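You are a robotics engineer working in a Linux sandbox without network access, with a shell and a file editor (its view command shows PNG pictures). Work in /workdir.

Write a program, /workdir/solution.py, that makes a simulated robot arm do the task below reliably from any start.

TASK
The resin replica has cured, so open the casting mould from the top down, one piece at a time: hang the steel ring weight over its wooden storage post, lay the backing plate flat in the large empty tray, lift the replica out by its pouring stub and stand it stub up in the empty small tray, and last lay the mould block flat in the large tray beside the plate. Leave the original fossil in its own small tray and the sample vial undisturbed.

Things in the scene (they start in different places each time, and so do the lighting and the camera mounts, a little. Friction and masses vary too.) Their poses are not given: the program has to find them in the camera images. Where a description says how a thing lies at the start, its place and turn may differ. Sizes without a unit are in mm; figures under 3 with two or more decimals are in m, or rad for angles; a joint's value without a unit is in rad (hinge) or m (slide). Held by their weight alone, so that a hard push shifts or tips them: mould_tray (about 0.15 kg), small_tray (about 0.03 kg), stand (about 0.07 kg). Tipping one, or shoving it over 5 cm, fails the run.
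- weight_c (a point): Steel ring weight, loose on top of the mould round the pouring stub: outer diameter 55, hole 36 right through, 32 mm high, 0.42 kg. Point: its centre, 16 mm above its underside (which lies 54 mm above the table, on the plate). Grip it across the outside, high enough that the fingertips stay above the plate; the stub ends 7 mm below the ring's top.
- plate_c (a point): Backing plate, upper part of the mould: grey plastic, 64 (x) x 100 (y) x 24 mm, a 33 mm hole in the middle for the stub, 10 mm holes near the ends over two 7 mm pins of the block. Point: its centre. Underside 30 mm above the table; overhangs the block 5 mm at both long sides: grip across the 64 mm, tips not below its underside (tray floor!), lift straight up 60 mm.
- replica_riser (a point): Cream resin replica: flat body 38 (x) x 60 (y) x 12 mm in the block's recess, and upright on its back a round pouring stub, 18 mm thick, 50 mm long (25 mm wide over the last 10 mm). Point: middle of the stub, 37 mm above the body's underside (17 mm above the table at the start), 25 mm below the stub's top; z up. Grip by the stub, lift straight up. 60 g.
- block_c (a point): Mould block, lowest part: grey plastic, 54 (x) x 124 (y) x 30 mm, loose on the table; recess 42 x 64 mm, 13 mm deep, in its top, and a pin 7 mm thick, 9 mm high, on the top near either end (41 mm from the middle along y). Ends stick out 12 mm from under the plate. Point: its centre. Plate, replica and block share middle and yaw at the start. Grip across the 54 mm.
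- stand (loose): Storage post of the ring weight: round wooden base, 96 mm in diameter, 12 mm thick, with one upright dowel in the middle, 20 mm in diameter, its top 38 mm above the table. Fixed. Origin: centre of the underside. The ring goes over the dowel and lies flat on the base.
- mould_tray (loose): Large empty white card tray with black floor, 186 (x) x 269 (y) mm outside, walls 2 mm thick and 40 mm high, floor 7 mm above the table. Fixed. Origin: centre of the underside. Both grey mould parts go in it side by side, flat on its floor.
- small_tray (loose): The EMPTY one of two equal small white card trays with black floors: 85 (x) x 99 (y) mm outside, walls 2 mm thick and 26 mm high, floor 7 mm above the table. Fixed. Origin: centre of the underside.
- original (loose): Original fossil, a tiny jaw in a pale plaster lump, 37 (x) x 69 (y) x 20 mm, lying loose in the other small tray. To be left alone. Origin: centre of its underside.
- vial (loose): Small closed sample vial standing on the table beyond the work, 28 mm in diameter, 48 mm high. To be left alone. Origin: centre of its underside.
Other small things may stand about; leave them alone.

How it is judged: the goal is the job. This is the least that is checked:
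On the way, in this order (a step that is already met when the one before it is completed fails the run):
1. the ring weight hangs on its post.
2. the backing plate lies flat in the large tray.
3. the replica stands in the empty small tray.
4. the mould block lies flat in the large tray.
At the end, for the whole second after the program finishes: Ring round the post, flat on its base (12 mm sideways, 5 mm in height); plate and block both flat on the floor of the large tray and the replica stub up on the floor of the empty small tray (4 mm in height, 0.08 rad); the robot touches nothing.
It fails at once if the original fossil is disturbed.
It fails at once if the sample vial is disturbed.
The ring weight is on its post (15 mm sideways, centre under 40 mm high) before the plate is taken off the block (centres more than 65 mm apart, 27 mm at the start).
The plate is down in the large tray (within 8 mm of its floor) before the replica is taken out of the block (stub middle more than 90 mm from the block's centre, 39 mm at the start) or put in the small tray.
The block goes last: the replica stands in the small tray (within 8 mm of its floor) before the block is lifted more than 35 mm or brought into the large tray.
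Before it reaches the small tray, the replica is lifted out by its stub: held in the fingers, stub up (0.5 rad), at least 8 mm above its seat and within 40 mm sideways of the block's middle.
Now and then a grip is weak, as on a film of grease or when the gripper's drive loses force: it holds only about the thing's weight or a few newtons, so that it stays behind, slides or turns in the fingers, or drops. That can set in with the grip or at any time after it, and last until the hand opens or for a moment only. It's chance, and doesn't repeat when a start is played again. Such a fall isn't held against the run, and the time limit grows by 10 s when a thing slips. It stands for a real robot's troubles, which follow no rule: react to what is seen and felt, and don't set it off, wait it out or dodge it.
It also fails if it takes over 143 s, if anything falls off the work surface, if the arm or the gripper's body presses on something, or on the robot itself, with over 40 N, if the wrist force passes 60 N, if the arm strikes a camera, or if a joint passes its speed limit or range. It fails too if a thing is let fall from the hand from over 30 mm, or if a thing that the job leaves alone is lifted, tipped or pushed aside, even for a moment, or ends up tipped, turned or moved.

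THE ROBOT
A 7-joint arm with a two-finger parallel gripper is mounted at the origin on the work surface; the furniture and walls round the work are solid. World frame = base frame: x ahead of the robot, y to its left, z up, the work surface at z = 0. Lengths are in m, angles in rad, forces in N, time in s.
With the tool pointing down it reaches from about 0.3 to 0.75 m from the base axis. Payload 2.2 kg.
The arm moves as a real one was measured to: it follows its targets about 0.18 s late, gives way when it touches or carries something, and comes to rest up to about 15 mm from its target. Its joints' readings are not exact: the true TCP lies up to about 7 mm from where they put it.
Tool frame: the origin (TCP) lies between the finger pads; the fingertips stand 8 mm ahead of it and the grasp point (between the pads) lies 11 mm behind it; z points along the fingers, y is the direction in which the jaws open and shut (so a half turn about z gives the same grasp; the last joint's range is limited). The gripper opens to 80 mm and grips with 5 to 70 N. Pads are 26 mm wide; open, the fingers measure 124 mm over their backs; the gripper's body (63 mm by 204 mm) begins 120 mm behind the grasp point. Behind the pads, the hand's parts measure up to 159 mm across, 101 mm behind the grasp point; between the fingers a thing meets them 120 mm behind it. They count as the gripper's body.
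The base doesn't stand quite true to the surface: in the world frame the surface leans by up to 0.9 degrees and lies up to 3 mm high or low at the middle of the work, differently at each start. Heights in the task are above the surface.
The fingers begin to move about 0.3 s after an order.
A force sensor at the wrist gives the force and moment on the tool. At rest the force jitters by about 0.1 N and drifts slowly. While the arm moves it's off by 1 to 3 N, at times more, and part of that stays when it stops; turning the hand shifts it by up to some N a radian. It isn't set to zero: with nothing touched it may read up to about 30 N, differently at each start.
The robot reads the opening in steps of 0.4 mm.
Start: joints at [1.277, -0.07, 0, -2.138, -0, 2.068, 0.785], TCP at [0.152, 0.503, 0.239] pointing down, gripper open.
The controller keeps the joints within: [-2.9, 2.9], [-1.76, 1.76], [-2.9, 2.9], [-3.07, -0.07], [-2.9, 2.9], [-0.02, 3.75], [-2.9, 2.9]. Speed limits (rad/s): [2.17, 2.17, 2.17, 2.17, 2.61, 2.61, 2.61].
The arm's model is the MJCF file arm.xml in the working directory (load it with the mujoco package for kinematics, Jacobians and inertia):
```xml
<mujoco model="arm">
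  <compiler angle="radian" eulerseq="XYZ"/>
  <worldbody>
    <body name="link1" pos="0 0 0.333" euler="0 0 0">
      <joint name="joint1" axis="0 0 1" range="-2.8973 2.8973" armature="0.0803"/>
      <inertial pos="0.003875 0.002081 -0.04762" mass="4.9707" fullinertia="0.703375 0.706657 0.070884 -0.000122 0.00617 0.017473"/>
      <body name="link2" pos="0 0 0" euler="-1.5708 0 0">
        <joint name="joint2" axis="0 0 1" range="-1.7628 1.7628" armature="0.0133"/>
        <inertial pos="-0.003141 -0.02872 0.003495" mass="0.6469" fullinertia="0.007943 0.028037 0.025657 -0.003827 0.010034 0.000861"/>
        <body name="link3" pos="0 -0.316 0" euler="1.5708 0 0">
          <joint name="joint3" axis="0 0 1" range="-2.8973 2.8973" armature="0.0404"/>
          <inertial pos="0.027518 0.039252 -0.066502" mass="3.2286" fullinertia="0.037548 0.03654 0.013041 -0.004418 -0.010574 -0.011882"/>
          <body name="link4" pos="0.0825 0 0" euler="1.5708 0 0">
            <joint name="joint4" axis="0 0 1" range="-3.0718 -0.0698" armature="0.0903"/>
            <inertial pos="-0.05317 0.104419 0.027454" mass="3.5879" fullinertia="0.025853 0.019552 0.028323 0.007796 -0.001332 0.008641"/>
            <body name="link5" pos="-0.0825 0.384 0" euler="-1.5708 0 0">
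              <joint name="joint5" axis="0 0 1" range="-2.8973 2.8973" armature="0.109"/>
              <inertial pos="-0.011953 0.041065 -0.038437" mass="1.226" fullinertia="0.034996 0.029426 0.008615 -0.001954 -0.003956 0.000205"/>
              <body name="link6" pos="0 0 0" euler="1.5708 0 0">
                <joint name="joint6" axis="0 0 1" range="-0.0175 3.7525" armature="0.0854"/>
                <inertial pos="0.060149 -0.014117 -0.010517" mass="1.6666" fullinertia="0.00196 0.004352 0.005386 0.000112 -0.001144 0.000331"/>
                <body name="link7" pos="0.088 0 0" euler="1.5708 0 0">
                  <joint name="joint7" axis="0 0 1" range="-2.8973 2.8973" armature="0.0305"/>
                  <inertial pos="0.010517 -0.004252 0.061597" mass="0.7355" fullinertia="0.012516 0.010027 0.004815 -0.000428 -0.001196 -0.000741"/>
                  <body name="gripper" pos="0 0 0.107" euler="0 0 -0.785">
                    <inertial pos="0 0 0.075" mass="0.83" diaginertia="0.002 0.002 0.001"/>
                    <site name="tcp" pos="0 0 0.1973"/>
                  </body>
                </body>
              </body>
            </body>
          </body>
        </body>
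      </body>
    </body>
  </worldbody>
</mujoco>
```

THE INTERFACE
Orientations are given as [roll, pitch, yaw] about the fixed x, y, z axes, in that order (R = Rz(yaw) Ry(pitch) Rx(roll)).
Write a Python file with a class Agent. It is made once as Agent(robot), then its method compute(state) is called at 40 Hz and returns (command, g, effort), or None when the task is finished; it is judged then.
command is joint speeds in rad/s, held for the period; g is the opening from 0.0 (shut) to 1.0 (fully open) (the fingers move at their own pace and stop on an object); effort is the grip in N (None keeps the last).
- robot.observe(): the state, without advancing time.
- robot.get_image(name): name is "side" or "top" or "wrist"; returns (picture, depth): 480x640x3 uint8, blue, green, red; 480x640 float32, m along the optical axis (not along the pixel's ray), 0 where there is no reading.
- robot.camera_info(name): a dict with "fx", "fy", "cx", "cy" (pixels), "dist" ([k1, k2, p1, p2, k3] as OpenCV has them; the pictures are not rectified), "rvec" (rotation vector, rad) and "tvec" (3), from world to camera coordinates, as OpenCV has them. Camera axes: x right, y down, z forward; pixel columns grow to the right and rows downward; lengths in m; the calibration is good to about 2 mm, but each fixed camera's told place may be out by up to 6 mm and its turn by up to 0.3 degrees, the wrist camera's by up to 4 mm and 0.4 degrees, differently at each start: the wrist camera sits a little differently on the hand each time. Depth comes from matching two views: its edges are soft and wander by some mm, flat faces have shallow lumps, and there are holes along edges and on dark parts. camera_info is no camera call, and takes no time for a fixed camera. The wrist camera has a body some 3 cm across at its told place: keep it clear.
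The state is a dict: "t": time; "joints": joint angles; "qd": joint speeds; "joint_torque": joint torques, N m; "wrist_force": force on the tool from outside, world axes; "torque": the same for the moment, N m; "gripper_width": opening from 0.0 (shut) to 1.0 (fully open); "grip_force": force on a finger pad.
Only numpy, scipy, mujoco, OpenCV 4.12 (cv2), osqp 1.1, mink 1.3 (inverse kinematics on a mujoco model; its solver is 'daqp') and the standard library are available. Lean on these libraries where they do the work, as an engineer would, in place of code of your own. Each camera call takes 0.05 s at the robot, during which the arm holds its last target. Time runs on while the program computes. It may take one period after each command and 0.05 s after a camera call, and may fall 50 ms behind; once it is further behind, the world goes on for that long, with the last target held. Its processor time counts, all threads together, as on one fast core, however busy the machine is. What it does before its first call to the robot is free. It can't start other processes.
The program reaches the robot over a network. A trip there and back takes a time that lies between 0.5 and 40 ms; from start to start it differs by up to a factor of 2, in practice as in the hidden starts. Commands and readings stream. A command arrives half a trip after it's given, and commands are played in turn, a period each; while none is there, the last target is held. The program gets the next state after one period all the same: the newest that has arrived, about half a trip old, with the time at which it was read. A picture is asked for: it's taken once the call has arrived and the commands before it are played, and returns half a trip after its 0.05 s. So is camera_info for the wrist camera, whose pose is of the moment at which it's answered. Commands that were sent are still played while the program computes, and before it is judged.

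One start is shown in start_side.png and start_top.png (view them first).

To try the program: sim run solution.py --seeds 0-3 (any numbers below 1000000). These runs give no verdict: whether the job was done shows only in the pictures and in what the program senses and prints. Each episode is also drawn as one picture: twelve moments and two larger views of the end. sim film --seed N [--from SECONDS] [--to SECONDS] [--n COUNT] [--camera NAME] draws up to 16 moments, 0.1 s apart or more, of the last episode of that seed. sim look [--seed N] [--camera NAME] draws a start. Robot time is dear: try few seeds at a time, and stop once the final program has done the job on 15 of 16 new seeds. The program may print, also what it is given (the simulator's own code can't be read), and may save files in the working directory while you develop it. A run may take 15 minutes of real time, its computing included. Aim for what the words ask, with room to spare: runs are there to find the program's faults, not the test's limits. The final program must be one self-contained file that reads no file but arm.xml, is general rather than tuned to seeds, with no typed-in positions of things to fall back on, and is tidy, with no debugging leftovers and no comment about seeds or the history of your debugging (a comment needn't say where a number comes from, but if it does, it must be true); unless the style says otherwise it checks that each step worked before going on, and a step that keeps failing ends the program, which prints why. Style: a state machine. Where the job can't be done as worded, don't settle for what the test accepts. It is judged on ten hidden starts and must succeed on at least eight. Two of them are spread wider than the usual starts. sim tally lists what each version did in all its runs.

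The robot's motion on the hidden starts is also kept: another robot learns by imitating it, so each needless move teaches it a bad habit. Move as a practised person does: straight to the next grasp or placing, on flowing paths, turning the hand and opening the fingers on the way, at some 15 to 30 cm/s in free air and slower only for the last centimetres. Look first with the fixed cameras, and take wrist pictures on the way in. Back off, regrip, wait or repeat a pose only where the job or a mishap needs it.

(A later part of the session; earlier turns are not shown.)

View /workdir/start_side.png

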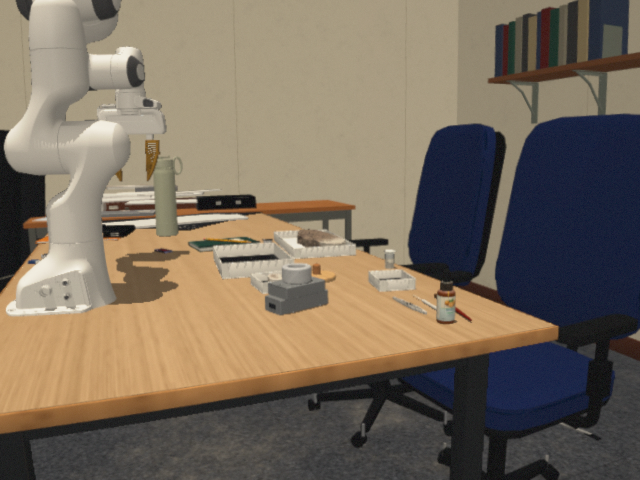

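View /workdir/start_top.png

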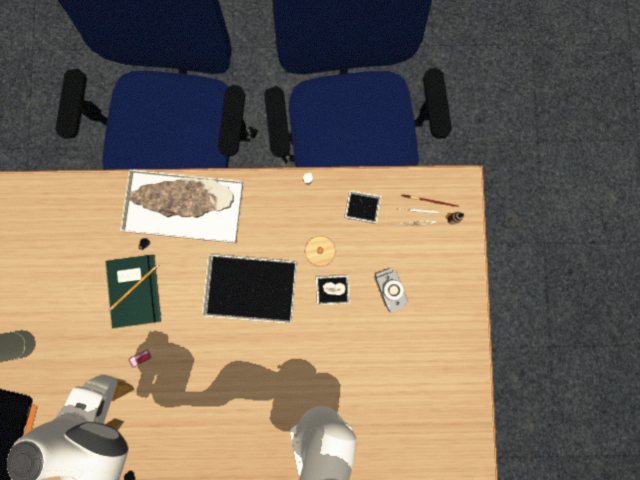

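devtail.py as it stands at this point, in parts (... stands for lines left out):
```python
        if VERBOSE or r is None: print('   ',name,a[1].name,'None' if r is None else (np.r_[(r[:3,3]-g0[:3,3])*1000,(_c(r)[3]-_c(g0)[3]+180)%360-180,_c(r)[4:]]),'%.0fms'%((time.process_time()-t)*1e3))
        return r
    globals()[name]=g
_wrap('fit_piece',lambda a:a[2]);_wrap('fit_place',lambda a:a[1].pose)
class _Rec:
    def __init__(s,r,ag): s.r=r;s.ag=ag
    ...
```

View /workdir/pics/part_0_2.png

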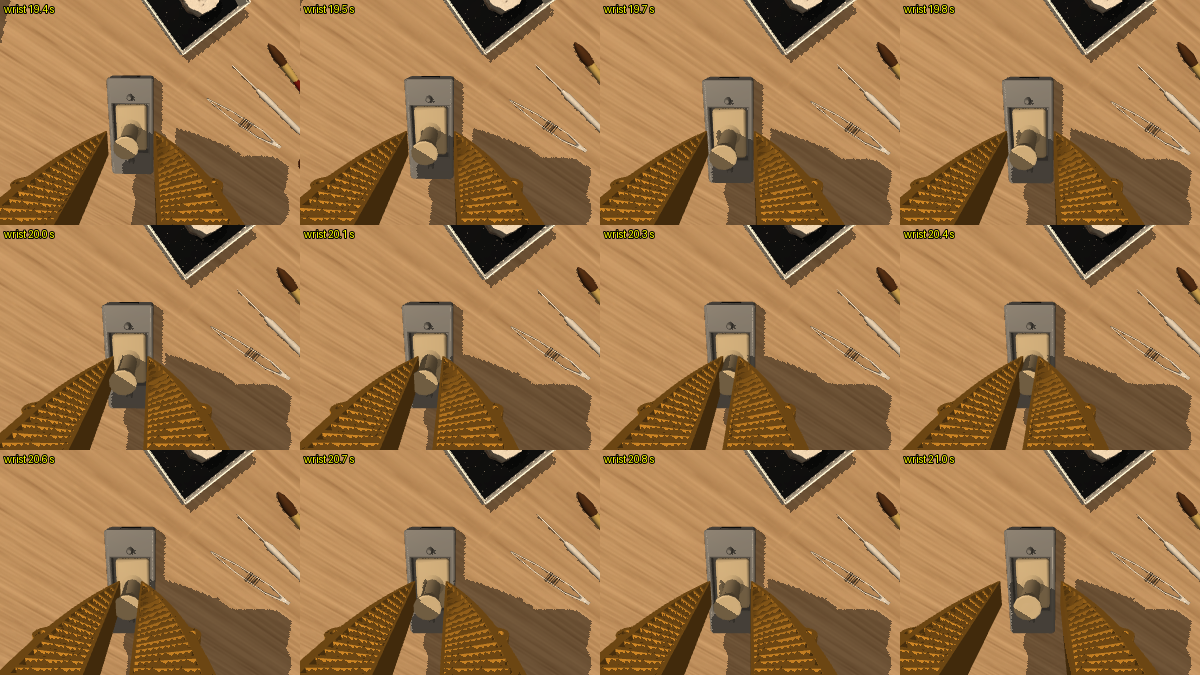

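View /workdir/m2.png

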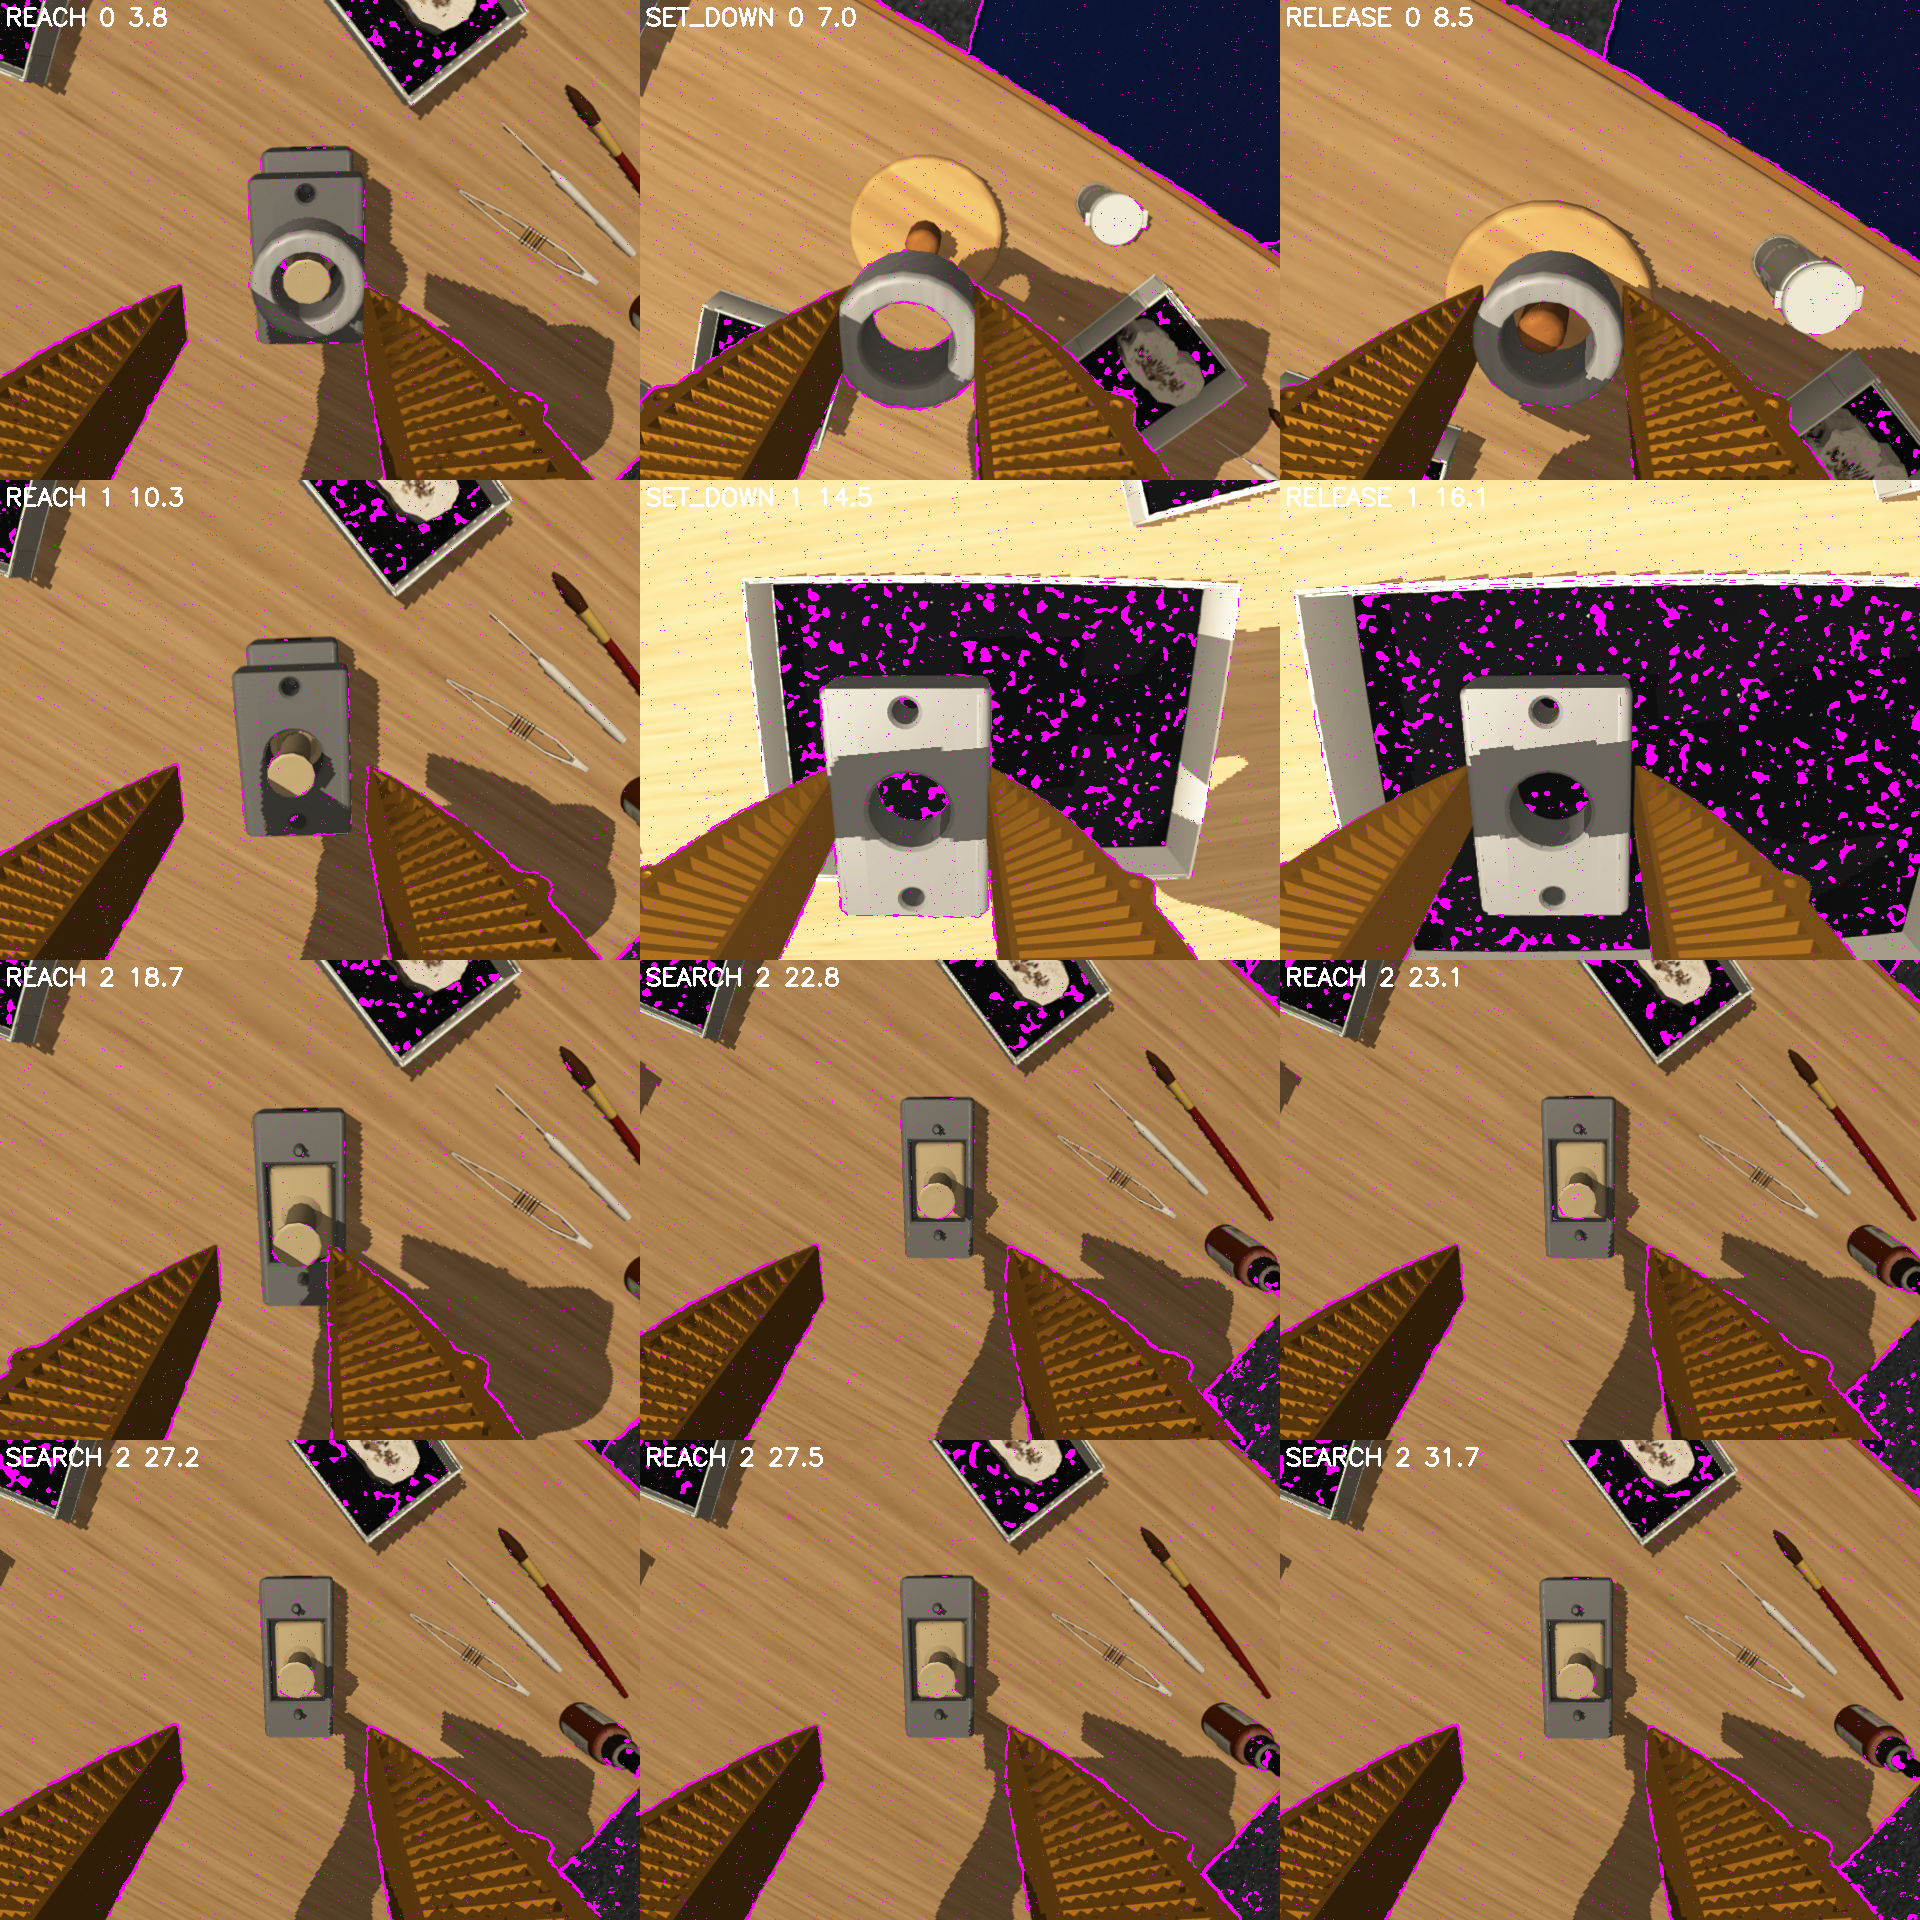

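```bash
cd /workdir; python - <<'E'
s=open('solution.py').read()
def rep(a,b,n=1):
    global s
    assert s.count(a)>=1,a
    s=s.replace(a,b)
def between(a,b,new):
    global s
    i=s.index(a);j=s.index(b,i) if b else len(s)
    s=s[:i]+new+s[j:]
rep("MAX_TRIES = 5           # per piece","MAX_LEAN = 0.85         # of the hand from the vertical\nMAX_TRIES = 6           # per piece")
rep("from typing import Callable","from functools import cached_property\nfrom itertools import product\nfrom typing import Callable")
rep("0.060, 0.025, 0.040, 30, True)","0.060, 0.018, 0.034, 30, True)")
rep("""    @property
    def face(self):
        return self.layers[-1][0]

""","")
rep("min(self.width + 0.022, MAX_OPENING)","min(self.width + 0.026, MAX_OPENING)")
rep("    def body(self):","    @cached_property\n    def body(self):")
rep("grid = np.mgrid[-0.06:0.061:0.006, -0.03:0.031:0.006, 0:self.height:7j].reshape(3, -1).T\n        return grid[self.distance(grid) < 0.001]",
    "grid = np.mgrid[-0.06:0.061:0.005, -0.03:0.031:0.005, 0:self.height:7j].reshape(3, -1).T\n        return grid[self.distance(grid) < 0.0005]")
rep(".body()",".body")
rep("""    walled: bool
    pose: np.ndarray = None
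""","""    walled: bool
    pose: np.ndarray = None

    @cached_property
    def body(self):
        \"\"\"Points on its upper surface, in its own frame.\"\"\"
        grid = np.mgrid[-0.14:0.14:0.004, -0.1:0.1:0.004, 0:1].reshape(3, -1).T
        inside = self.floor(grid)
        raised = inside > -0.0011 if self.walled else disc(0.011)(grid) < 0
        return (grid + np.outer(raised, self.rise * UP))[inside < 0.003]
""")
rep("""        self.step = step

""","""        self.step, self.matrix, self.distortion = step, matrix, np.asarray(info["dist"])

""")
rep("""        depth = depth[::lens.step, ::lens.step]
        self.rays, self.camera = lens.rays, camera
""","""        self.depth = depth = depth[::lens.step, ::lens.step]
        self.lens, self.camera = lens, camera
""")
rep("rays = self.rays @ eye","rays = self.lens.rays @ eye")
rep("""

def grow(mask""","""
    def seen_through(self, points):
        \"\"\"The share of the points that lie in space which the picture shows to be empty.\"\"\"
        p = to_local(self.camera, points)
        pixels = cv2.projectPoints(p, np.zeros(3), np.zeros(3), self.lens.matrix, self.lens.distortion)[0][:, 0]
        u, v = np.clip(np.rint(pixels / self.lens.step), 0, np.array(self.depth.shape[::-1]) - 1).astype(int).T
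        return np.mean(cv2.erode(self.depth, np.ones((3, 3)))[v, u] > p[:, 2] + 0.005)


def grow(mask""")
between("def fit_piece(","def fit_place(",'''def fit_piece(view, piece, guess, layer=-1, **limits):
    """A piece's pose from the top face of one of its layers, or None."""
    outline, _, height = piece.layers[layer]
    top = pose((0, 0, height))
    found = fit_face(view, outline, guess @ top, **limits)
    return None if found is None else found @ np.linalg.inv(top)


''')
rep("def fit_face(view, outline, frame, may_turn, reach","def fit_face(view, outline, frame, reach")
rep("align(hits[edge], outline, reach, may_turn)","align(hits[edge], outline, reach)")
rep("def align(points, outline, reach, may_turn):","def align(points, outline, reach):")
rep("fit.x[2] * may_turn)","fit.x[2])")
between("def fit_place(","class Scene",'''def fit_place(view, place, reach):
    """A place's pose from the edge of its base or the rim of its walls, or None."""
    if not place.walled:
        return fit_face(view, place.floor, place.pose, reach, max_tilt=0.06)
    frame = settle_on_face(view, place.floor, place.pose, 0.014, 0.06)
    if frame is None:
        return None
    p = to_local(frame, view.points)
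    rim = p[view.valid & (p[..., 2] > place.rise - 0.007) & (p[..., 2] < place.rise + 0.003)]
    fits = []
    for turn in (pose(), pose(yaw=np.pi / 2)):      # from above, a nearly square tray's sides can be mixed up
        shift, met = align(to_local(turn, rim)[:, :2], lambda q: place.floor(q) - 0.001, reach)
        fits.append((met, frame @ turn @ shift))
    met, found = fits[int(fits[1][0] > 1.3 * fits[0][0])]
    return found if met >= 25 else None


def fit_solid(view, points, piece, guesses):
    """The pose, however tilted, that lays the piece's surface on the points, or None."""
    if len(points) < 100:
        return None
    points = thin(points, 250).astype(float)
    middle = pose((0, 0, piece.height / 2))
    best, best_score = None, 0.6
    for guess in guesses:
        local = to_local(guess @ middle, points)

        def misses(x):
            return piece.distance((local - x[:3]) @ cv2.Rodrigues(x[3:])[0] + middle[:3, 3])

        x = np.zeros(6)
        for scale in (0.006, 0.0015):
            x = least_squares(misses, x, loss="cauchy", f_scale=scale, x_scale=(1, 1, 1, 30, 30, 30),
                              xtol=1e-3, ftol=1e-2, max_nfev=15).x
        change = pose(x[:3])
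        change[:3, :3] = cv2.Rodrigues(x[3:])[0]
        found = guess @ middle @ change @ np.linalg.inv(middle)
        score = np.mean(np.exp(-(misses(x) / 0.003) ** 2)) - 3 * view.seen_through(to_world(found, piece.body))
        if score > best_score:
            best, best_score = found, score
    if best is not None and len(piece.layers) == 1 and best[2, 2] < 0:
        best = best @ pose((0, 0, piece.height), tilt=(np.pi, 0))       # it is the same either way up
    return best


def resting_guesses(points, piece):
    """Poses in which a piece may lie among the points: face up, or on a side."""
    centre, _, _, yaw = bounding_box(points)
    a, b, c = dominant_plane(points, 0.0015, 1.0)
    top = np.percentile(points[:, 2], 98)
    guesses = [pose((*centre, top - piece.height), yaw + turn) for turn in (0, np.pi / 2)]
    guesses.append(pose((*centre, centre @ [a, b] + c), yaw, tilt_of([-a, -b, 1])) @ pose((0, 0, -piece.height)))
    for turn, tilt in product(np.arange(4) * np.pi / 2, ((1.7, 0), (0, 1.7), (0.7, 0), (0, 0.7))):
        guesses.append(pose((*centre, top - 0.025), yaw + turn) @ pose(tilt=tilt) @ pose((0, 0, -piece.height / 2)))
    return guesses


''')
rep("""                 self.find_tray(floors, brightness, grow(seen, 3), LARGE_FLOOR),
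                 self.find_tray(floors, brightness, grow(seen, 3), SMALL_FLOOR))
""","""                 self.find_tray(floors, brightness, grow(seen, 3), LARGE_FLOOR, 0.0),
                 self.find_tray(floors, brightness, grow(seen, 3), SMALL_FLOOR, 0.0))
""")
rep("""        self.others = others.astype(float)
""","""        fossil_tray = self.find_tray(floors, brightness, grow(seen, 3), SMALL_FLOOR, 0.4)
        if fossil_tray is not None:
            frame = self.table @ fossil_tray @ pose((0, 0, self.small_tray.level))
            others = np.vstack([others, to_world(frame, self.small_tray.body)])
        self.others = others.astype(float)
""")
rep('''    def find_tray(floors, brightness, seen, size):
        """The dark blob that best fills a rectangle of the floor's size."""''','''    def find_tray(floors, brightness, seen, size, covered):
        """The dark blob that best fills a rectangle of the floor's size, but for a covered share."""''')
rep("for blob in blobs(grow(shrink(seen & (brightness < limit), 1), 1), 300):","dark = seen & (brightness < limit)\n            for blob in blobs(dark if covered else grow(shrink(dark, 1), 1), 250):")
rep("""                inside = rectangle(length, width)((floors - centre) @ frame[:2, :2]) < -0.004
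                cost = abs(length / size[0] - 1) + abs(width / size[1] - 1) + 2 * np.mean(~blob[inside])
""","""                cost = abs(length / size[0] - 1) + abs(width / size[1] - 1)
                if cost < best_cost:
                    inside = rectangle(length, width)((floors - centre) @ frame[:2, :2]) < -0.004
                    cost += abs(np.mean(~blob[inside]) - covered)
""")
between("    def ground(self","# ------------------------------------------------------------------------------------ motion",'''    def obstacles(self, but=None):
        """Points on everything that stands on the table, but for one piece."""
        things = [thing for thing in self.pieces + self.places if thing is not but]
        return np.vstack([self.others] + [to_world(thing.pose, thing.body) for thing in things])

    def top_near(self, xy, radius, but=None):
        """The height of the highest thing within a radius of a point or a line of points."""
        points = self.obstacles(but)
        near = cKDTree(np.atleast_2d(xy)).query(points[:, :2], distance_upper_bound=radius)[0] < radius
        return np.max(points[near, 2], initial=0.01)

    def strays(self, view, piece):
        """The heaps of points in a view that nothing but this piece accounts for, largest first."""
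        cell, size = 0.004, 500

        def cells(points):
            return tuple(np.moveaxis(np.clip(points[..., :2] / cell + size / 2, 0, size - 1).astype(int), -1, 0))

        known = np.zeros((size, size), np.float32)
        obstacles = to_local(self.table, self.obstacles(but=piece))
        np.maximum.at(known, cells(obstacles), obstacles[:, 2])
        known = cv2.dilate(known, cv2.getStructuringElement(cv2.MORPH_ELLIPSE, (5, 5)))
        p = to_local(self.table, view.points)
        radius = np.hypot(p[..., 0], p[..., 1])
        new = (view.valid & (p[..., 2] > known[cells(p)] + 0.008) & (p[..., 2] < 0.13)
               & (p[..., 0] > 0.1) & (radius > 0.2) & (radius < 0.85))
        heaps = sorted(blobs(grow(shrink(shrink(grow(new, 1), 1), 1), 2), 100), key=np.sum, reverse=True)
        return [view.points[heap & new] for heap in heaps]


''')
between("    def dropped(self)","    def push(self)",'''    def dropped(self):
        """The fingers are closing on nothing, or have closed."""
        closing = self.gap < self.held_gap - 0.004 and self.sensed["grip_force"] < 2
        return closing or self.gap < 0.4 * self.held_gap

''')
between("    # ---- planning",None,'''    def find_near(self, view, guess, **limits):
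        """The present piece's pose if the view shows it near the guess, else None."""
        piece, scene = self.piece, self.scene
        seated = np.linalg.norm(guess[:3, 3] - scene.block.pose[:3, 3] - SEATS[2] * UP) < 0.015
        found = fit_piece(view, piece, guess, 0 if piece is scene.replica and not seated else -1, **limits)
        if found is None and not seated:
            p = view.points[view.valid & ~grow(view.fingers, 2)]
            p = p[piece.distance(to_local(guess, p)) < 0.02]
            p = p[to_local(scene.table, p)[:, 2] > 0.012]
            pivot = pose((0, 0, piece.grip_height))
            found = fit_solid(view, p, piece, [guess @ pivot @ pose(tilt=(0, swing)) @ np.linalg.inv(pivot)
                                               for swing in (0, -0.7, 0.7)])
        return found

    def find_anywhere(self, view):
        """The present piece's pose if the view shows it at all, else None."""
        for points in self.scene.strays(view, self.piece)[:3]:
            found = fit_solid(view, points, self.piece, resting_guesses(points, self.piece))
            if found is not None:
                return found
        return None

    def room_beside_plate(self):
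        """The middle and the width of the large tray's longer free stretch."""
        plate, end = self.scene.plate, LARGE_FLOOR[0] / 2
        x = to_world(np.linalg.inv(self.scene.large_tray.pose) @ plate.pose, plate.body)[:, 0]
        low, high = (-end, x.min()) if x.mean() > 0 else (x.max(), end)
        return (low + high) / 2, high - low

    def in_place(self):
        piece, place = self.piece, self.place
        frame = np.linalg.inv(place.pose) @ piece.pose
        if abs(frame[2, 3]) > 0.004 or lean(frame) > 0.07:
            return False
        if not place.walled:
            return np.linalg.norm(frame[:2, 3]) < 0.011
        return place.floor(frame[:2, 3]) < 0 and (piece is not self.scene.plate or self.room_beside_plate()[1] > 0.12)

    # ---- planning

    def wait(self, until, unless=lambda: False):
        """Follow the path up to a time; False if the given condition cuts that short."""
        while self.path.t < until:
            if unless():
                return False
            yield
        return True

    def best_hand(self, options, opening):
        """Of (hand pose, cost) options, the coordinates of one with room for the hand and little turning."""
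        obstacles = self.scene.obstacles(but=self.piece)
        obstacles = obstacles[np.linalg.norm(obstacles[:, :2] - options[0][0][:2, 3], axis=1) < 0.2]
        tips = np.array([(x, y, -TIP) for x in (-PAD, PAD) for y in (-opening / 2, opening / 2)])
        best, best_cost = None, np.inf
        for hand, cost in sorted(options, key=lambda option: option[1]):
            if cost >= best_cost:
                break
            x = coordinates(hand)
            neutral = np.arctan2(x[1], x[0]) + 0.785        # the yaw at which the last joint is at zero
            x[3] = neutral + (x[3] - neutral + np.pi) % (2 * np.pi) - np.pi
            cost += 0.5 * abs(x[3] - self.path.goal[3]) + 100 * (abs(x[3] - neutral) > 2.55)
            wrist = hand @ [0, 0, 0.3, 1]
            cost += 100 * max(0, np.hypot(*wrist[:2]) - 0.74, 0.26 - np.hypot(*wrist[:2]))
            cost += 1000 * max(0, 0.002 - to_local(self.scene.table, to_world(hand, tips))[:, 2].min())
            if cost >= best_cost:
                continue
            a, b, c = to_local(hand, obstacles).T
            fingers = ((np.abs(a) < PAD + 0.004) & (c > -TIP - 0.002)
                       & (np.abs(np.abs(b) - (opening + FINGER) / 2) < FINGER / 2 + 0.003))
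            body = (np.abs(a) < 0.04) & (np.abs(b) < 0.11) & (c > 0.10)
            cost += np.sqrt(np.sum(fingers | body))
            if cost < best_cost:
                best, best_cost = x, cost
        return best

    def grasp_pose(self):
        """Square on to the piece if there is room; else turned, shallower or, if it lies tilted, slanting."""
        piece = self.piece
        grasp = levelled(piece.pose) @ pose((0, 0, piece.grip_height))
        turns = np.arange(0, 2 * np.pi, np.pi / 6 if piece.round_grip else np.pi)
        slants = np.arange(-1.8, 1.81, 0.2) if lean(grasp) > 0.3 else [0]
        options = []
        for turn, slant in product(turns, slants):
            hand = grasp @ pose(yaw=turn) @ pose(tilt=(0, slant))
            if hand[2, 2] > 0:
                cost = (1.5 * abs(np.sin(turn)) * (self.tries == 0) + 3 * slant ** 2 + 3 * lean(hand) ** 2
                        + 3 * abs(hand[2, 1]) + 50 * max(0, lean(hand) - MAX_LEAN))
                options += [(hand @ pose((0, 0, back)), cost + 200 * back) for back in (0, 0.005, 0.01)]
        return self.best_hand(options, piece.opening)

    def slot(self):
        """Where the present piece is to lie."""
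        frame, yaw = self.place.pose, coordinates(self.place.pose)[3]
        if self.place is not self.scene.large_tray:
            return pose(frame[:3, 3], yaw)
        if self.piece is self.scene.plate:
            x = -np.copysign(SLOT, to_local(frame, self.scene.block.pose[:3, 3])[0])
        else:
            x = self.room_beside_plate()[0]
        return pose((frame @ [x, 0, 0, 1])[:3], yaw + np.pi / 2)

    def placing_pose(self):
        """The hand's coordinates when the piece, as it is held, touches down in its slot."""
        slot, options = self.slot(), []
        for turn in np.arange(0, 2 * np.pi, np.pi / 12 if self.piece is self.scene.ring else np.pi):
            goal = slot @ pose(yaw=turn)
            hand = goal @ np.linalg.inv(self.held)
            if lean(hand) > MAX_LEAN:       # it is then set on its edge, and sinks flat when let go
                goal = pose(goal[:3, 3], tilt=tilt_of(hand[:3, 2]) * (MAX_LEAN / lean(hand) - 1)) \\
                    @ pose(yaw=coordinates(goal)[3])
                goal[2, 3] += slot[2, 3] - to_world(goal, self.piece.body)[:, 2].min()
                hand = goal @ np.linalg.inv(self.held)
            options.append((hand, 0))
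        return self.best_hand(options, self.piece.width + 0.016)

    def route(self, start, across, berth):
        """A line of points across, and its sideways bow: straight, unless that crosses things left alone."""
        s = np.linspace(0, 1, 40)[:, None]
        side = np.array([-across[1], across[0]])
        others = self.scene.others[to_local(self.scene.table, self.scene.others)[:, 2] > 0.018]
        tree = cKDTree(others[:, :2])

        def line(bend):
            return start[:2] + s * across[:2] + 4 * s * (1 - s) * bend * side

        def cost(bend):
            radius = np.linalg.norm(line(bend), axis=1)
            return (0.002 * abs(bend) + np.mean(np.maximum(0, berth - tree.query(line(bend))[0]))
                    + 3 * np.mean(np.maximum(0, np.abs(radius - 0.51) - 0.23)))

        bend = min(np.arange(-6, 7) * 0.04, key=cost)
        return line(bend), np.r_[bend * side, np.zeros(4)]

    def travel(self, hover, clear, hang, berth=0.0):
        """Plan an arch up, across and down to a hovering pose; returns the time at which the crossing ends.

        The hand first rises straight to the height clear. Its lowest point, or that of what it holds,
        hangs by hang below the TCP.
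        """
        start = self.path.goal
        across = (hover - start) * [1, 1, 0, 1, 1, 1]
        line, bow = self.route(start, across, berth)
        arch = min(0.025, 0.2 * np.linalg.norm(across[:2]))
        top = max(hover[2] + arch, clear + arch / 2, self.scene.top_near(line, 0.075, self.piece) + CLEARANCE + hang)
        crossing = Path.stroke(across, bow=bow, push=0.42)
        if start[2] > top:
            crossing = self.path.add(crossing)
            self.path.add(Path.stroke(rise(top - start[2]), least=crossing.duration))
        else:
            lift = self.path.add(Path.stroke(rise(top - start[2]), speed=0.2))
            crossing = self.path.add(crossing, lift.time_of((clear - start[2]) / (top - start[2] + 1e-9)) - 0.1)
        sink = Path.stroke(rise(hover[2] - top), speed=0.2, least=0.8)
        sink = self.path.add(sink, crossing.end - 0.5)
        return max(crossing.end, sink.end - 0.3)

    def approach(self, goal, axis, entry):
        """Plan the last descent along an axis; the hand is lined up by the time it sinks to the height entry."""
        change = goal - self.path.goal
        down = np.r_[axis * change[2] / axis[2], 0, 0, 0]
        correction = self.path.add(Path.stroke(change - down, speed=0.15, push=0.25, least=0.45))
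        descent = Path.stroke(down, speed=0.14, push=0.35)
        to_entry = descent.time_of((self.path.goal[2] - entry) / max(-change[2], 1e-6))
        return self.path.add(descent, correction.end - to_entry - 0.05)

    def stop_on_contact(self):
        self.arm.touching = True
        self.path.halt(0.15)
        self.path.add(Path.stroke(rise(self.hand[2, 3] - 0.001 - self.path.goal[2]), least=0.4))

    def retry(self, why, state):
        self.tries += 1
        print(f"{self.piece.name}: {why}")
        return state if self.tries < MAX_TRIES else self.fail(f"{MAX_TRIES} tries with the {self.piece.name} failed")

    def fail(self, why):
        print(f"Giving up: {why}.")
        return State.FAILED

    def next_piece(self):
        if self.step == len(self.scene.pieces) - 1:
            return State.WITHDRAW
        self.step, self.tries = self.step + 1, 0
        return State.REACH

    # ---- states

    def survey(self):
        """Find everything with the top camera and calibrate the wrist camera on the fingers."""
        self.arm.start(self.sensed["joints"])
        self.path = Path(coordinates(self.hand))
        self.home = self.path.goal
        info = self.robot.camera_info("wrist")
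        self.mount = np.linalg.inv(self.hand) @ camera_pose(info)
        self.mount[:3, 3] += finger_offset(View(Lens(info, 1), self.mount, *self.robot.get_image("wrist")))
        self.wrist_lens = Lens(info, 2)
        info = self.robot.camera_info("top")
        self.top_lens, self.top_camera = Lens(info, 1), camera_pose(info)
        for _ in range(MAX_TRIES):
            self.scene = Scene(self.look_from_above())
            yield
            if not self.scene.missing:
                return State.REACH
        return self.fail("the top camera does not show the " + " or the ".join(self.scene.missing))

    def reach(self):
        """Bring the open fingers round the piece, correcting from a picture on the way in."""
        piece, scene = self.piece, self.scene
        hover = self.grasp_pose()
        axis = pose(tilt=hover[4:])[:3, 2]
        entry = scene.top_near(hover[:2], 0.045) + TIP
        hover[:3] += axis * (entry + 0.032 - hover[2]) / axis[2]
        clear = scene.top_near(self.path.goal[:2], 0.09) + TIP + 0.008
        arrival = self.travel(hover, clear, TIP)
        self.arm.touching = False
        yield from self.wait(arrival, unless=lambda: self.path.at(self.path.t)[2] > clear)
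        self.opening = piece.opening
        yield from self.wait(arrival - 0.12)

        found = self.find_near(self.look()[0], piece.pose)
        if found is None:
            return self.retry("not seen where it was expected", State.SEARCH)
        if piece is scene.ring and self.tries == 0:
            offset = found[:3, 3] - piece.pose[:3, 3]
            scene.shift(offset)
            self.top_camera[:3, 3] += offset
            entry += offset[2]
        if piece is scene.plate and self.tries == 0:
            for below in (scene.replica, scene.block):
                below.pose = levelled(found @ np.linalg.inv(piece.pose) @ below.pose)
        piece.pose = found

        goal = self.grasp_pose()
        descent = self.approach(goal, pose(tilt=goal[4:])[:3, 2], entry + 0.004)
        if not (yield from self.wait(descent.end - 0.15, unless=lambda: self.push() > 7)):
            self.stop_on_contact()
            return self.retry("the fingers ran into something", State.SEARCH)
        return State.GRIP

    def grip(self):
        """Close the fingers until they press firmly on something of the piece's width."""
        piece = self.piece
        self.opening, self.effort = 0.0, piece.effort
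        yield from self.wait(self.path.t + 0.45)
        self.arm.touching = True
        weak = yield from self.wait(self.path.t + 0.7, unless=lambda: self.sensed["grip_force"] > 0.7 * self.effort)
        if abs(self.gap + 0.002 - piece.width) > 0.007:
            self.opening = piece.opening
            yield from self.wait(self.path.t + 1.0, unless=lambda: self.gap > self.opening - 0.01)
            return self.retry("the fingers did not close on it", State.SEARCH)
        if weak:
            self.opening = self.gap + 0.012
            yield from self.wait(self.path.t + 0.5)
            return self.retry("the grip is weak", State.GRIP)
        self.held, self.held_gap = levelled(np.linalg.inv(self.hand) @ piece.pose), self.gap
        self.held[1, 3] -= (self.held @ [0, 0, piece.grip_height, 1])[1]        # the fingers centre it
        return State.CARRY

    def carry(self):
        """Lift the piece straight out and take it over its place."""
        piece = self.piece
        hang = self.hand[2, 3] - to_world(self.hand @ self.held, piece.body)[:, 2].min()
        clear = max(self.scene.top_near(self.path.goal[:2], 0.09, piece) + 0.012 + hang, self.path.goal[2] + 0.025)
        hover = self.placing_pose()
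        hover[2] += self.place.rise + 0.03
        arrival = self.travel(hover, clear, hang, berth=piece.length / 2 + 0.025)
        self.arm.touching = False
        if not (yield from self.wait(arrival - 0.12, unless=self.dropped)):
            return State.SLIPPED
        return State.SET_DOWN

    def set_down(self):
        """See how the piece is held and where its place is, then lower it until it touches."""
        view, hand = self.look()
        found = self.find_near(view, hand @ self.held, reach=0.01, band=0.025, max_tilt=0.7)
        if found is not None:
            self.held = levelled(np.linalg.inv(hand) @ found)
        found = fit_place(view, self.place, 0.02 if self.tries == 0 else 0.04)
        if found is None:
            if not (yield from self.wait(self.path.end + 0.2, unless=self.dropped)):
                return State.SLIPPED
            return self.retry(f"the {self.place.name} is not seen", State.SET_DOWN)
        self.place.pose = found

        goal = self.placing_pose()
        descent = self.approach(goal + rise(0.007), UP, goal[2] + self.place.rise + 0.006)
        creep = self.path.add(Path.stroke(rise(-0.017), speed=CREEP, push=0.1), descent.end - 0.3)

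        def touched():
            return self.push() > (3.0 if self.hand[2, 3] < goal[2] + 0.005 else 7.0)

        yield from self.wait(creep.end + 0.3, unless=lambda: touched() or self.dropped())
        if self.dropped():
            return State.SLIPPED
        self.stop_on_contact()
        if self.hand[2, 3] > goal[2] + 0.006:
            yield from self.wait(self.path.end)
            view, hand = self.look()
            found = self.find_near(view, hand @ self.held, reach=0.01, band=0.025, max_tilt=0.7)
            if found is not None:
                self.held = levelled(np.linalg.inv(hand) @ found)
            self.piece.pose = hand @ self.held
            if not self.in_place():
                return self.retry("met something on the way down", State.CARRY)
        return State.RELEASE

    def release(self):
        """Open the fingers and confirm that the piece lies as it should."""
        piece = self.piece
        self.opening = min(self.gap + 0.018, MAX_OPENING)
        yield from self.wait(self.path.t + 1.0, unless=lambda: self.gap > self.opening - 0.008)
        piece.pose = self.hand @ self.held
        found = self.find_near(self.look()[0], piece.pose, reach=0.01)
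        if found is not None:
            piece.pose = found
            if self.in_place():
                return self.next_piece()
        return self.retry("is not seen lying in its place", State.SEARCH)

    def slipped(self):
        """Stop and open the empty hand; the piece lies where it was, or under where it fell."""
        below = (self.hand @ self.held)[:3, 3]
        if np.linalg.norm(below[:2] - self.piece.pose[:2, 3]) > 0.015:
            self.piece.pose = pose((*below[:2], self.scene.table[2, 3]), self.path.at(self.path.t)[3])
        self.path.halt(0.4)
        self.opening = self.piece.opening
        yield
        return self.retry("slipped out of the fingers", State.SEARCH)

    def search(self):
        """Look for the piece: from over where it was last, then from above, then with the arm out of the way."""
        piece = self.piece
        clear = self.scene.top_near(self.path.goal[:2], 0.09) + TIP + 0.02
        over = np.r_[piece.pose[:2, 3], max(0.17, clear), self.path.goal[3], 0, 0]
        self.arm.touching = False
        self.travel(over, clear, TIP)
        yield from self.wait(self.path.end, unless=lambda: self.path.at(self.path.t)[2] > clear)
        self.opening = MAX_OPENING
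        yield from self.wait(self.path.end + 0.15)
        view = self.look()[0]
        found = self.find_near(view, piece.pose)
        if found is None:
            found = self.find_anywhere(view)
        if found is not None:
            piece.pose = found
            return self.next_piece() if self.in_place() else State.REACH

        for aside in (False, True):
            if aside:
                self.travel(self.home, clear, TIP)
                yield from self.wait(self.path.end)
            heaps = self.scene.strays(self.look_from_above(), piece)
            if heaps and np.linalg.norm(heaps[0][:, :2].mean(axis=0) - over[:2]) > 0.03:
                piece.pose = pose((*heaps[0][:, :2].mean(axis=0), self.scene.table[2, 3]))
                break
        return self.retry("not found yet", State.SEARCH)

    def withdraw(self):
        """Lift the hand clear of the last piece."""
        self.arm.touching = False
        self.path.add(Path.stroke(rise(max(0.1 - self.path.goal[2], 0)), speed=0.2))
        yield from self.wait(self.path.end + 0.15)
        print("The mould is open and all four pieces are in their places.")
        return State.DONE
''')
rep("    def find_near(self","""    def look_from_above(self):
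        return View(self.top_lens, self.top_camera, *self.robot.get_image("top"))

    def find_near(self""")
rep("    LET_GO = auto()","    SLIPPED = auto()")
rep("State.LET_GO: self.let_go","State.SLIPPED: self.slipped")
rep("        self.registered = False\n","")
open('solution.py','w').write(s)
E
sed -i "s/^_wrap('fit_piece',lambda a:a\[2\]);/_f=fit_solid\ndef fit_solid(v,p,pc,g):\n    t=time.process_time();r=_f(v,p,pc,g);print('    solid',len(p),len(g),None if r is None else _c(r),'%.0fms'%((time.process_time()-t)*1e3));return r\n&/" devtail.py
OMP_NUM_THREADS=1 python top_test.py; rm data/run_*; ./mk.sh 1; sim run dev.py --seeds 2-3
```

```text
data/cap_1.pkl 0.28 [] [ 2.1 -3.9 -1.1]
data/cap_2.pkl 0.19 [] [ 3.5 -0.6  0.2]
data/cap_3.pkl 0.18 [] [ 0.4 -1.1 -1.4]
data/cap_4.pkl 0.2 [] [ 0.1 -1.2  3.2]
data/cap_5.pkl 0.2 [] [-2.3 -0.2  1.3]
data/cap_6.pkl 0.16 [] [ 0.8  0.  -2.9]
seed 2: ran (36.19 s, 0.18 s of it while the program computed)
  peaks (forces smoothed over 0.04 s; joint_speed as a share of its limit): {'wrist_N': 6.33, 'joint_speed': 0.41}
  printed:
    0.32 REACH 0 hand [152.1 502.8 239.9  73.2   0.1  -0. ] err [ 0. -0.  0.] gap 80.1 grip 0.0
        fit_piece ring weight [-0.4 -6.2  1.3 -0.  -0.7 -0.6] 12ms
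    4.52 GRIP 0 hand [ 552.9 -190.7   80.2   35.8    0.2    0.3] err [ 1.3 -0.2 10.6] gap 80.1 grip 0.0
    5.17 CARRY 0 hand [ 552.6 -190.5   68.5   35.8    0.1    0. ] err [ 1.  -0.  -1.1] gap 50.8 grip 50.0
    6.99 SET_DOWN 0 hand [709.7  18.4 112.6  30.2   0.1   0. ] err [-4.6 -4.2 26.5] gap 50.8 grip 50.0
        fit_piece ring weight [ 1.6 -0.2 -0.3 -0.  -0.4 -0.8] 12ms
        fit_place storage post [ 3.2  1.5 -0.1 -0.  -0.2 -1.3] 11ms
    8.18 RELEASE 0 hand [717.4  23.9  30.2  30.   -0.   -0.1] err [ 1.5 -0.4  1. ] gap 50.8 grip 50.0
        fit_piece ring weight [-0.7  0.1 -1.1 -0.  -0.1 -0.7] 11ms
    8.62 REACH 1 hand [718.   23.9  31.2  30.   -0.   -0.2] err [ 2.2 -0.3  2. ] gap 61.7 grip 0.0
        fit_piece backing plate [-0.7 -0.  -0.4 -0.5 -0.6 -0.7] 8ms
    11.36 GRIP 1 hand [ 550.  -189.5   56.4   35.8    0.1    0.1] err [-1.1  0.8 12.2] gap 80.1 grip 0.0
    11.91 CARRY 1 hand [ 551.2 -190.    43.2   35.4    0.    -0. ] err [ 0.1  0.3 -1. ] gap 61.3 grip 40.0
    14.58 SET_DOWN 1 hand [416.9 248.4 117.9  -6.4   0.2  -0.4] err [ -0.6 -10.8  29.7] gap 61.3 grip 40.0
        fit_piece backing plate [ 1.7 -1.   0.5  0.4 -0.6 -0.8] 8ms
        fit_place large tray [ 2.6  4.4 -1.2  0.4  0.2 -1.1] 12ms
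    15.76 RELEASE 1 hand [420.  264.8  24.4  -7.2   0.   -0.1] err [1.9 0.2 1. ] gap 61.3 grip 40.0
        fit_piece backing plate [ 0.2  0.4 -0.4 -0.3  0.5 -1. ] 7ms
    16.21 REACH 2 hand [420.5 265.2  24.3  -7.2   0.1  -0.3] err [2.5 0.5 0.9] gap 72.3 grip 0.0
        fit_piece replica [ 0.5 -1.7  0.4  0.  -0.5 -0.4] 8ms
    19.64 GRIP 2 hand [ 552.8 -191.4   62.9   35.4    0.2    0.2] err [ 1.   0.6 10.3] gap 44.1 grip 0.0
    20.29 CARRY 2 hand [ 553.  -191.7   51.8   35.4    0.1   -0. ] err [ 1.2  0.3 -0.8] gap 15.2 grip 30.0
    22.02 SET_DOWN 2 hand [568.8  60.5 116.1  98.6   0.1  -0.2] err [-6.7 -8.3 21.8] gap 15.2 grip 30.0
        fit_piece replica [-0.   1.7  0.2  0.7 -0.5 -0.6] 8ms
        fit_place empty small tray [ 1.   4.3 -1.   0.3 -0.  -1.1] 8ms
    23.12 RELEASE 2 hand [577.8  70.9  44.4 100.7  -0.   -0.1] err [ 1.3 -0.5  1. ] gap 15.2 grip 30.0
        fit_piece replica [ 1.1 -0.5  0.7 -0.4 -2.1 -1.3] 11ms
    23.57 REACH 3 hand [578.5  71.1  44.1 100.6   0.   -0.2] err [ 2.  -0.3  0.7] gap 25.8 grip 0.0
        fit_piece mould block [ 2.1 -2.5 -0.2 -0.4 -0.4 -0.7] 10ms
    26.18 GRIP 3 hand [ 552.4 -191.1   27.5   34.5    0.1    0.1] err [-1.3  1.7 11.6] gap 80.1 grip 0.0
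    26.82 CARRY 3 hand [ 555.2 -192.2   15.7   34.4    0.    -0.1] err [ 1.6  0.6 -0.2] gap 51.6 grip 40.0
    27.30 SLIPPED 3 hand [ 556.5 -192.2   42.3   34.5    0.    -0.1] err [ 148.  -349.6  -47.1] gap 42.6 grip 0.0
    mould block: slipped out of the fingers
    27.32 SEARCH 3 hand [ 556.6 -191.8   47.5   34.5    0.    -0.1] err [ 12.3 -21.8 -63.5] gap 37.5 grip 0.0
        fit_piece mould block [ 2.8 -4.8  0.6 -0.5 -0.8 -0.8] 12ms
    28.30 REACH 3 hand [ 552.6 -194.2  170.5   32.1    0.    -0. ] err [-1.1 -1.5  0.5] gap 66.0 grip 0.0
        fit_piece mould block [-0.1  0.9 -0.2 -0.4 -0.6 -0.6] 12ms
    29.45 GRIP 3 hand [ 555.4 -195.6   26.8   34.     0.1    0.2] err [-1.   1.1 10.5] gap 80.1 grip 0.0
    30.10 CARRY 3 hand [ 556.4 -196.6   17.3   33.9   -0.    -0. ] err [0. 0. 1.] gap 51.2 grip 40.0
    32.27 SET_DOWN 3 hand [407.  148.  110.5  -5.8  -0.   -0. ] err [ 0.1 -9.5 19.9] gap 51.2 grip 40.0
        fit_piece mould block [ 1.9 -1.2  0.2  0.4 -0.7 -0.5] 11ms
        fit_place large tray [-0.2 -1.  -0.9  0.  -0.  -1. ] 12ms
    33.36 RELEASE 3 hand [405.  157.7  26.9  -7.3   0.   -0. ] err [ 0.1 -0.5  1. ] gap 51.2 grip 40.0
        fit_piece mould block [ 0.1  0.5 -0.3 -0.4  0.3 -1. ] 11ms
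    33.81 WITHDRAW 3 hand [405.7 158.1  27.   -7.2   0.1  -0.2] err [ 0.8 -0.1  1. ] gap 61.7 grip 0.0
    The mould is open and all four pieces are in their places.
    34.78 DONE 3 hand [404.4 158.  103.5  -7.2   0.1  -0.3] err [-0.4 -0.2  3.5] gap 69.1 grip 0.0
    id 6ea76b t 34.8 final rel: [ 1.5 -0.2 -0.1  0.1  0.6] [54.2 -2.8  1.2  0.1 -0.6] [-1.4 -3.   0.6  0.2  2. ] [-53.9  -1.   -0.1   0.1  -0.3]
seed 3: ran (34.84 s, 0.24 s of it while the program computed)
  peaks (forces smoothed over 0.04 s; joint_speed as a share of its limit): {'wrist_N': 6.33, 'joint_speed': 0.5}
  printed:
    0.33 REACH 0 hand [152.2 502.8 239.9  73.2   0.1  -0. ] err [ 0. -0.  0.] gap 80.1 grip 0.0
        fit_piece ring weight [ 9.8  6.9  1.  -0.   0.7 -2.2] 8ms
    2.55 GRIP 0 hand [341.9 332.6  77.5   6.8  -0.1   0.1] err [-3.1 -1.5 10.3] gap 80.1 grip 0.0
    3.20 CARRY 0 hand [344.7 334.7  66.3   7.1   0.   -0. ] err [-0.3  0.6 -1. ] gap 50.8 grip 50.0
    5.00 SET_DOWN 0 hand [455.1 104.6 114.9  14.5   0.1  -0.5] err [-8.3  5.7 33.2] gap 50.8 grip 50.0
        fit_piece ring weight [-1.3 -0.7 -0.3  0.   0.5 -1.8] 12ms
        fit_place storage post [-1.6 -5.  -0.9  0.  -0.4 -1.3] 8ms
    6.13 RELEASE 0 hand [464.8  95.3  25.1  14.8   0.   -0.1] err [1.8 0.7 1. ] gap 50.8 grip 50.0
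        fit_piece ring weight [-0.5 -0.1 -0.2 -0.  -0.  -1.2] 11ms
    6.58 REACH 1 hand [465.   95.3  25.1  14.8   0.   -0.2] err [2.  0.7 1. ] gap 61.7 grip 0.0
        fit_piece backing plate [-1.5 -2.1 -0.3 -0.6  0.4 -1.7] 12ms
    9.28 GRIP 1 hand [344.4 331.4  54.3   6.6  -0.1   0.1] err [ 0.5 -0.7 12.3] gap 80.1 grip 0.0
    9.83 CARRY 1 hand [344.8 332.3  40.6   6.7  -0.    0. ] err [ 1.   0.3 -1.4] gap 61.3 grip 40.0
    13.16 SET_DOWN 1 hand [ 411.2 -300.2  109.8    1.5    0.1    0.2] err [-1.7  8.3 28.8] gap 61.3 grip 40.0
        fit_piece backing plate [-1.9 -0.2  0.  -0.   0.7 -1.4] 10ms
        fit_place large tray [-6.5 -4.5 -2.6  0.7 -0.6 -0.9] 12ms
    14.27 RELEASE 1 hand [ 410.1 -313.2   16.1    2.1    0.1   -0. ] err [ 1.3 -0.4  1. ] gap 61.3 grip 40.0
        fit_piece backing plate [-0.3  0.1 -0.4 -0.2 -0.3 -1. ] 10ms
    14.72 REACH 2 hand [ 410.4 -313.4   16.1    2.1   -0.    -0.1] err [ 1.6 -0.6  1. ] gap 72.3 grip 0.0
        fit_piece replica [-0.8 -0.6  0.2 -0.  -0.3 -1. ] 8ms
    18.79 GRIP 2 hand [344.2 330.9  61.3   6.6  -0.2   0.2] err [ 0.6 -0.7 11.1] gap 44.1 grip 0.0
    19.44 CARRY 2 hand [344.5 331.9  48.7   6.6  -0.1   0. ] err [ 0.9  0.3 -1.5] gap 15.2 grip 30.0
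    22.27 SET_DOWN 2 hand [691.2 -66.7 107.5  84.    0.1   0.2] err [-8.4  2.4 15. ] gap 15.2 grip 30.0
        fit_piece replica [-0.8 -1.9  0.7 -0.9 -1.7  1.3] 7ms
        fit_place empty small tray [-4.9 -4.1 -0.3  0.2 -0.6 -1.1] 11ms
    23.20 RELEASE 2 hand [696.6 -71.1  44.5  86.2   0.1   0.1] err [1.2 0.2 1. ] gap 15.2 grip 30.0
        fit_piece replica [ 1.2 -1.4 -1.   0.6 -3.9 -1.1] 8ms
    23.65 REACH 3 hand [696.9 -71.2  44.3  86.2   0.1  -0. ] err [1.5 0.1 0.8] gap 26.2 grip 0.0
        fit_piece mould block [-1.1  0.3 -0.2 -0.6  0.3 -1.7] 11ms
    27.25 GRIP 3 hand [343.7 330.4  26.1   5.9  -0.1   0.1] err [-0.3 -2.3 12.3] gap 80.1 grip 0.0
    27.90 CARRY 3 hand [343.5 331.7  12.8   6.    0.   -0.1] err [-0.5 -1.  -1. ] gap 51.6 grip 40.0
    30.73 SET_DOWN 3 hand [ 400.  -198.1   99.1    2.1   -0.    -0. ] err [-1.4  8.  18.8] gap 51.6 grip 40.0
        fit_piece mould block [-2.1 -0.4  0.2  0.3  0.4 -1.4] 10ms
        fit_place large tray [ 1.7  1.1  1.1 -0.3 -0.5 -1.1] 12ms
    31.91 RELEASE 3 hand [ 407.2 -205.3   18.4    1.6    0.    -0. ] err [ 1.8 -0.2  1. ] gap 51.6 grip 40.0
        fit_piece mould block [-0.1 -0.1 -0.1 -0.3 -0.2 -1.1] 11ms
    32.36 WITHDRAW 3 hand [ 407.5 -205.3   18.2    1.5   -0.    -0.2] err [ 2.1 -0.1  0.8] gap 62.5 grip 0.0
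    The mould is open and all four pieces are in their places.
    33.38 DONE 3 hand [ 403.8 -204.2  102.8    1.5   -0.1   -0.2] err [-1.7  1.   2.8] gap 69.5 grip 0.0
    id 26850f t 33.4 final rel: [ 1.5  0.6 -0.4  0.3  0.1] [-53.5   0.2  -1.3   0.1  -0.2] [-1.1 -2.8  0.9 -0.2  3.3] [54.3 -2.  -0.2 -0.1 -0.2]
seed 2 drawn, picture: /workdir/pics/film_12_2.png
seed 3 drawn, picture: /workdir/pics/film_12_3.png
2 run
```

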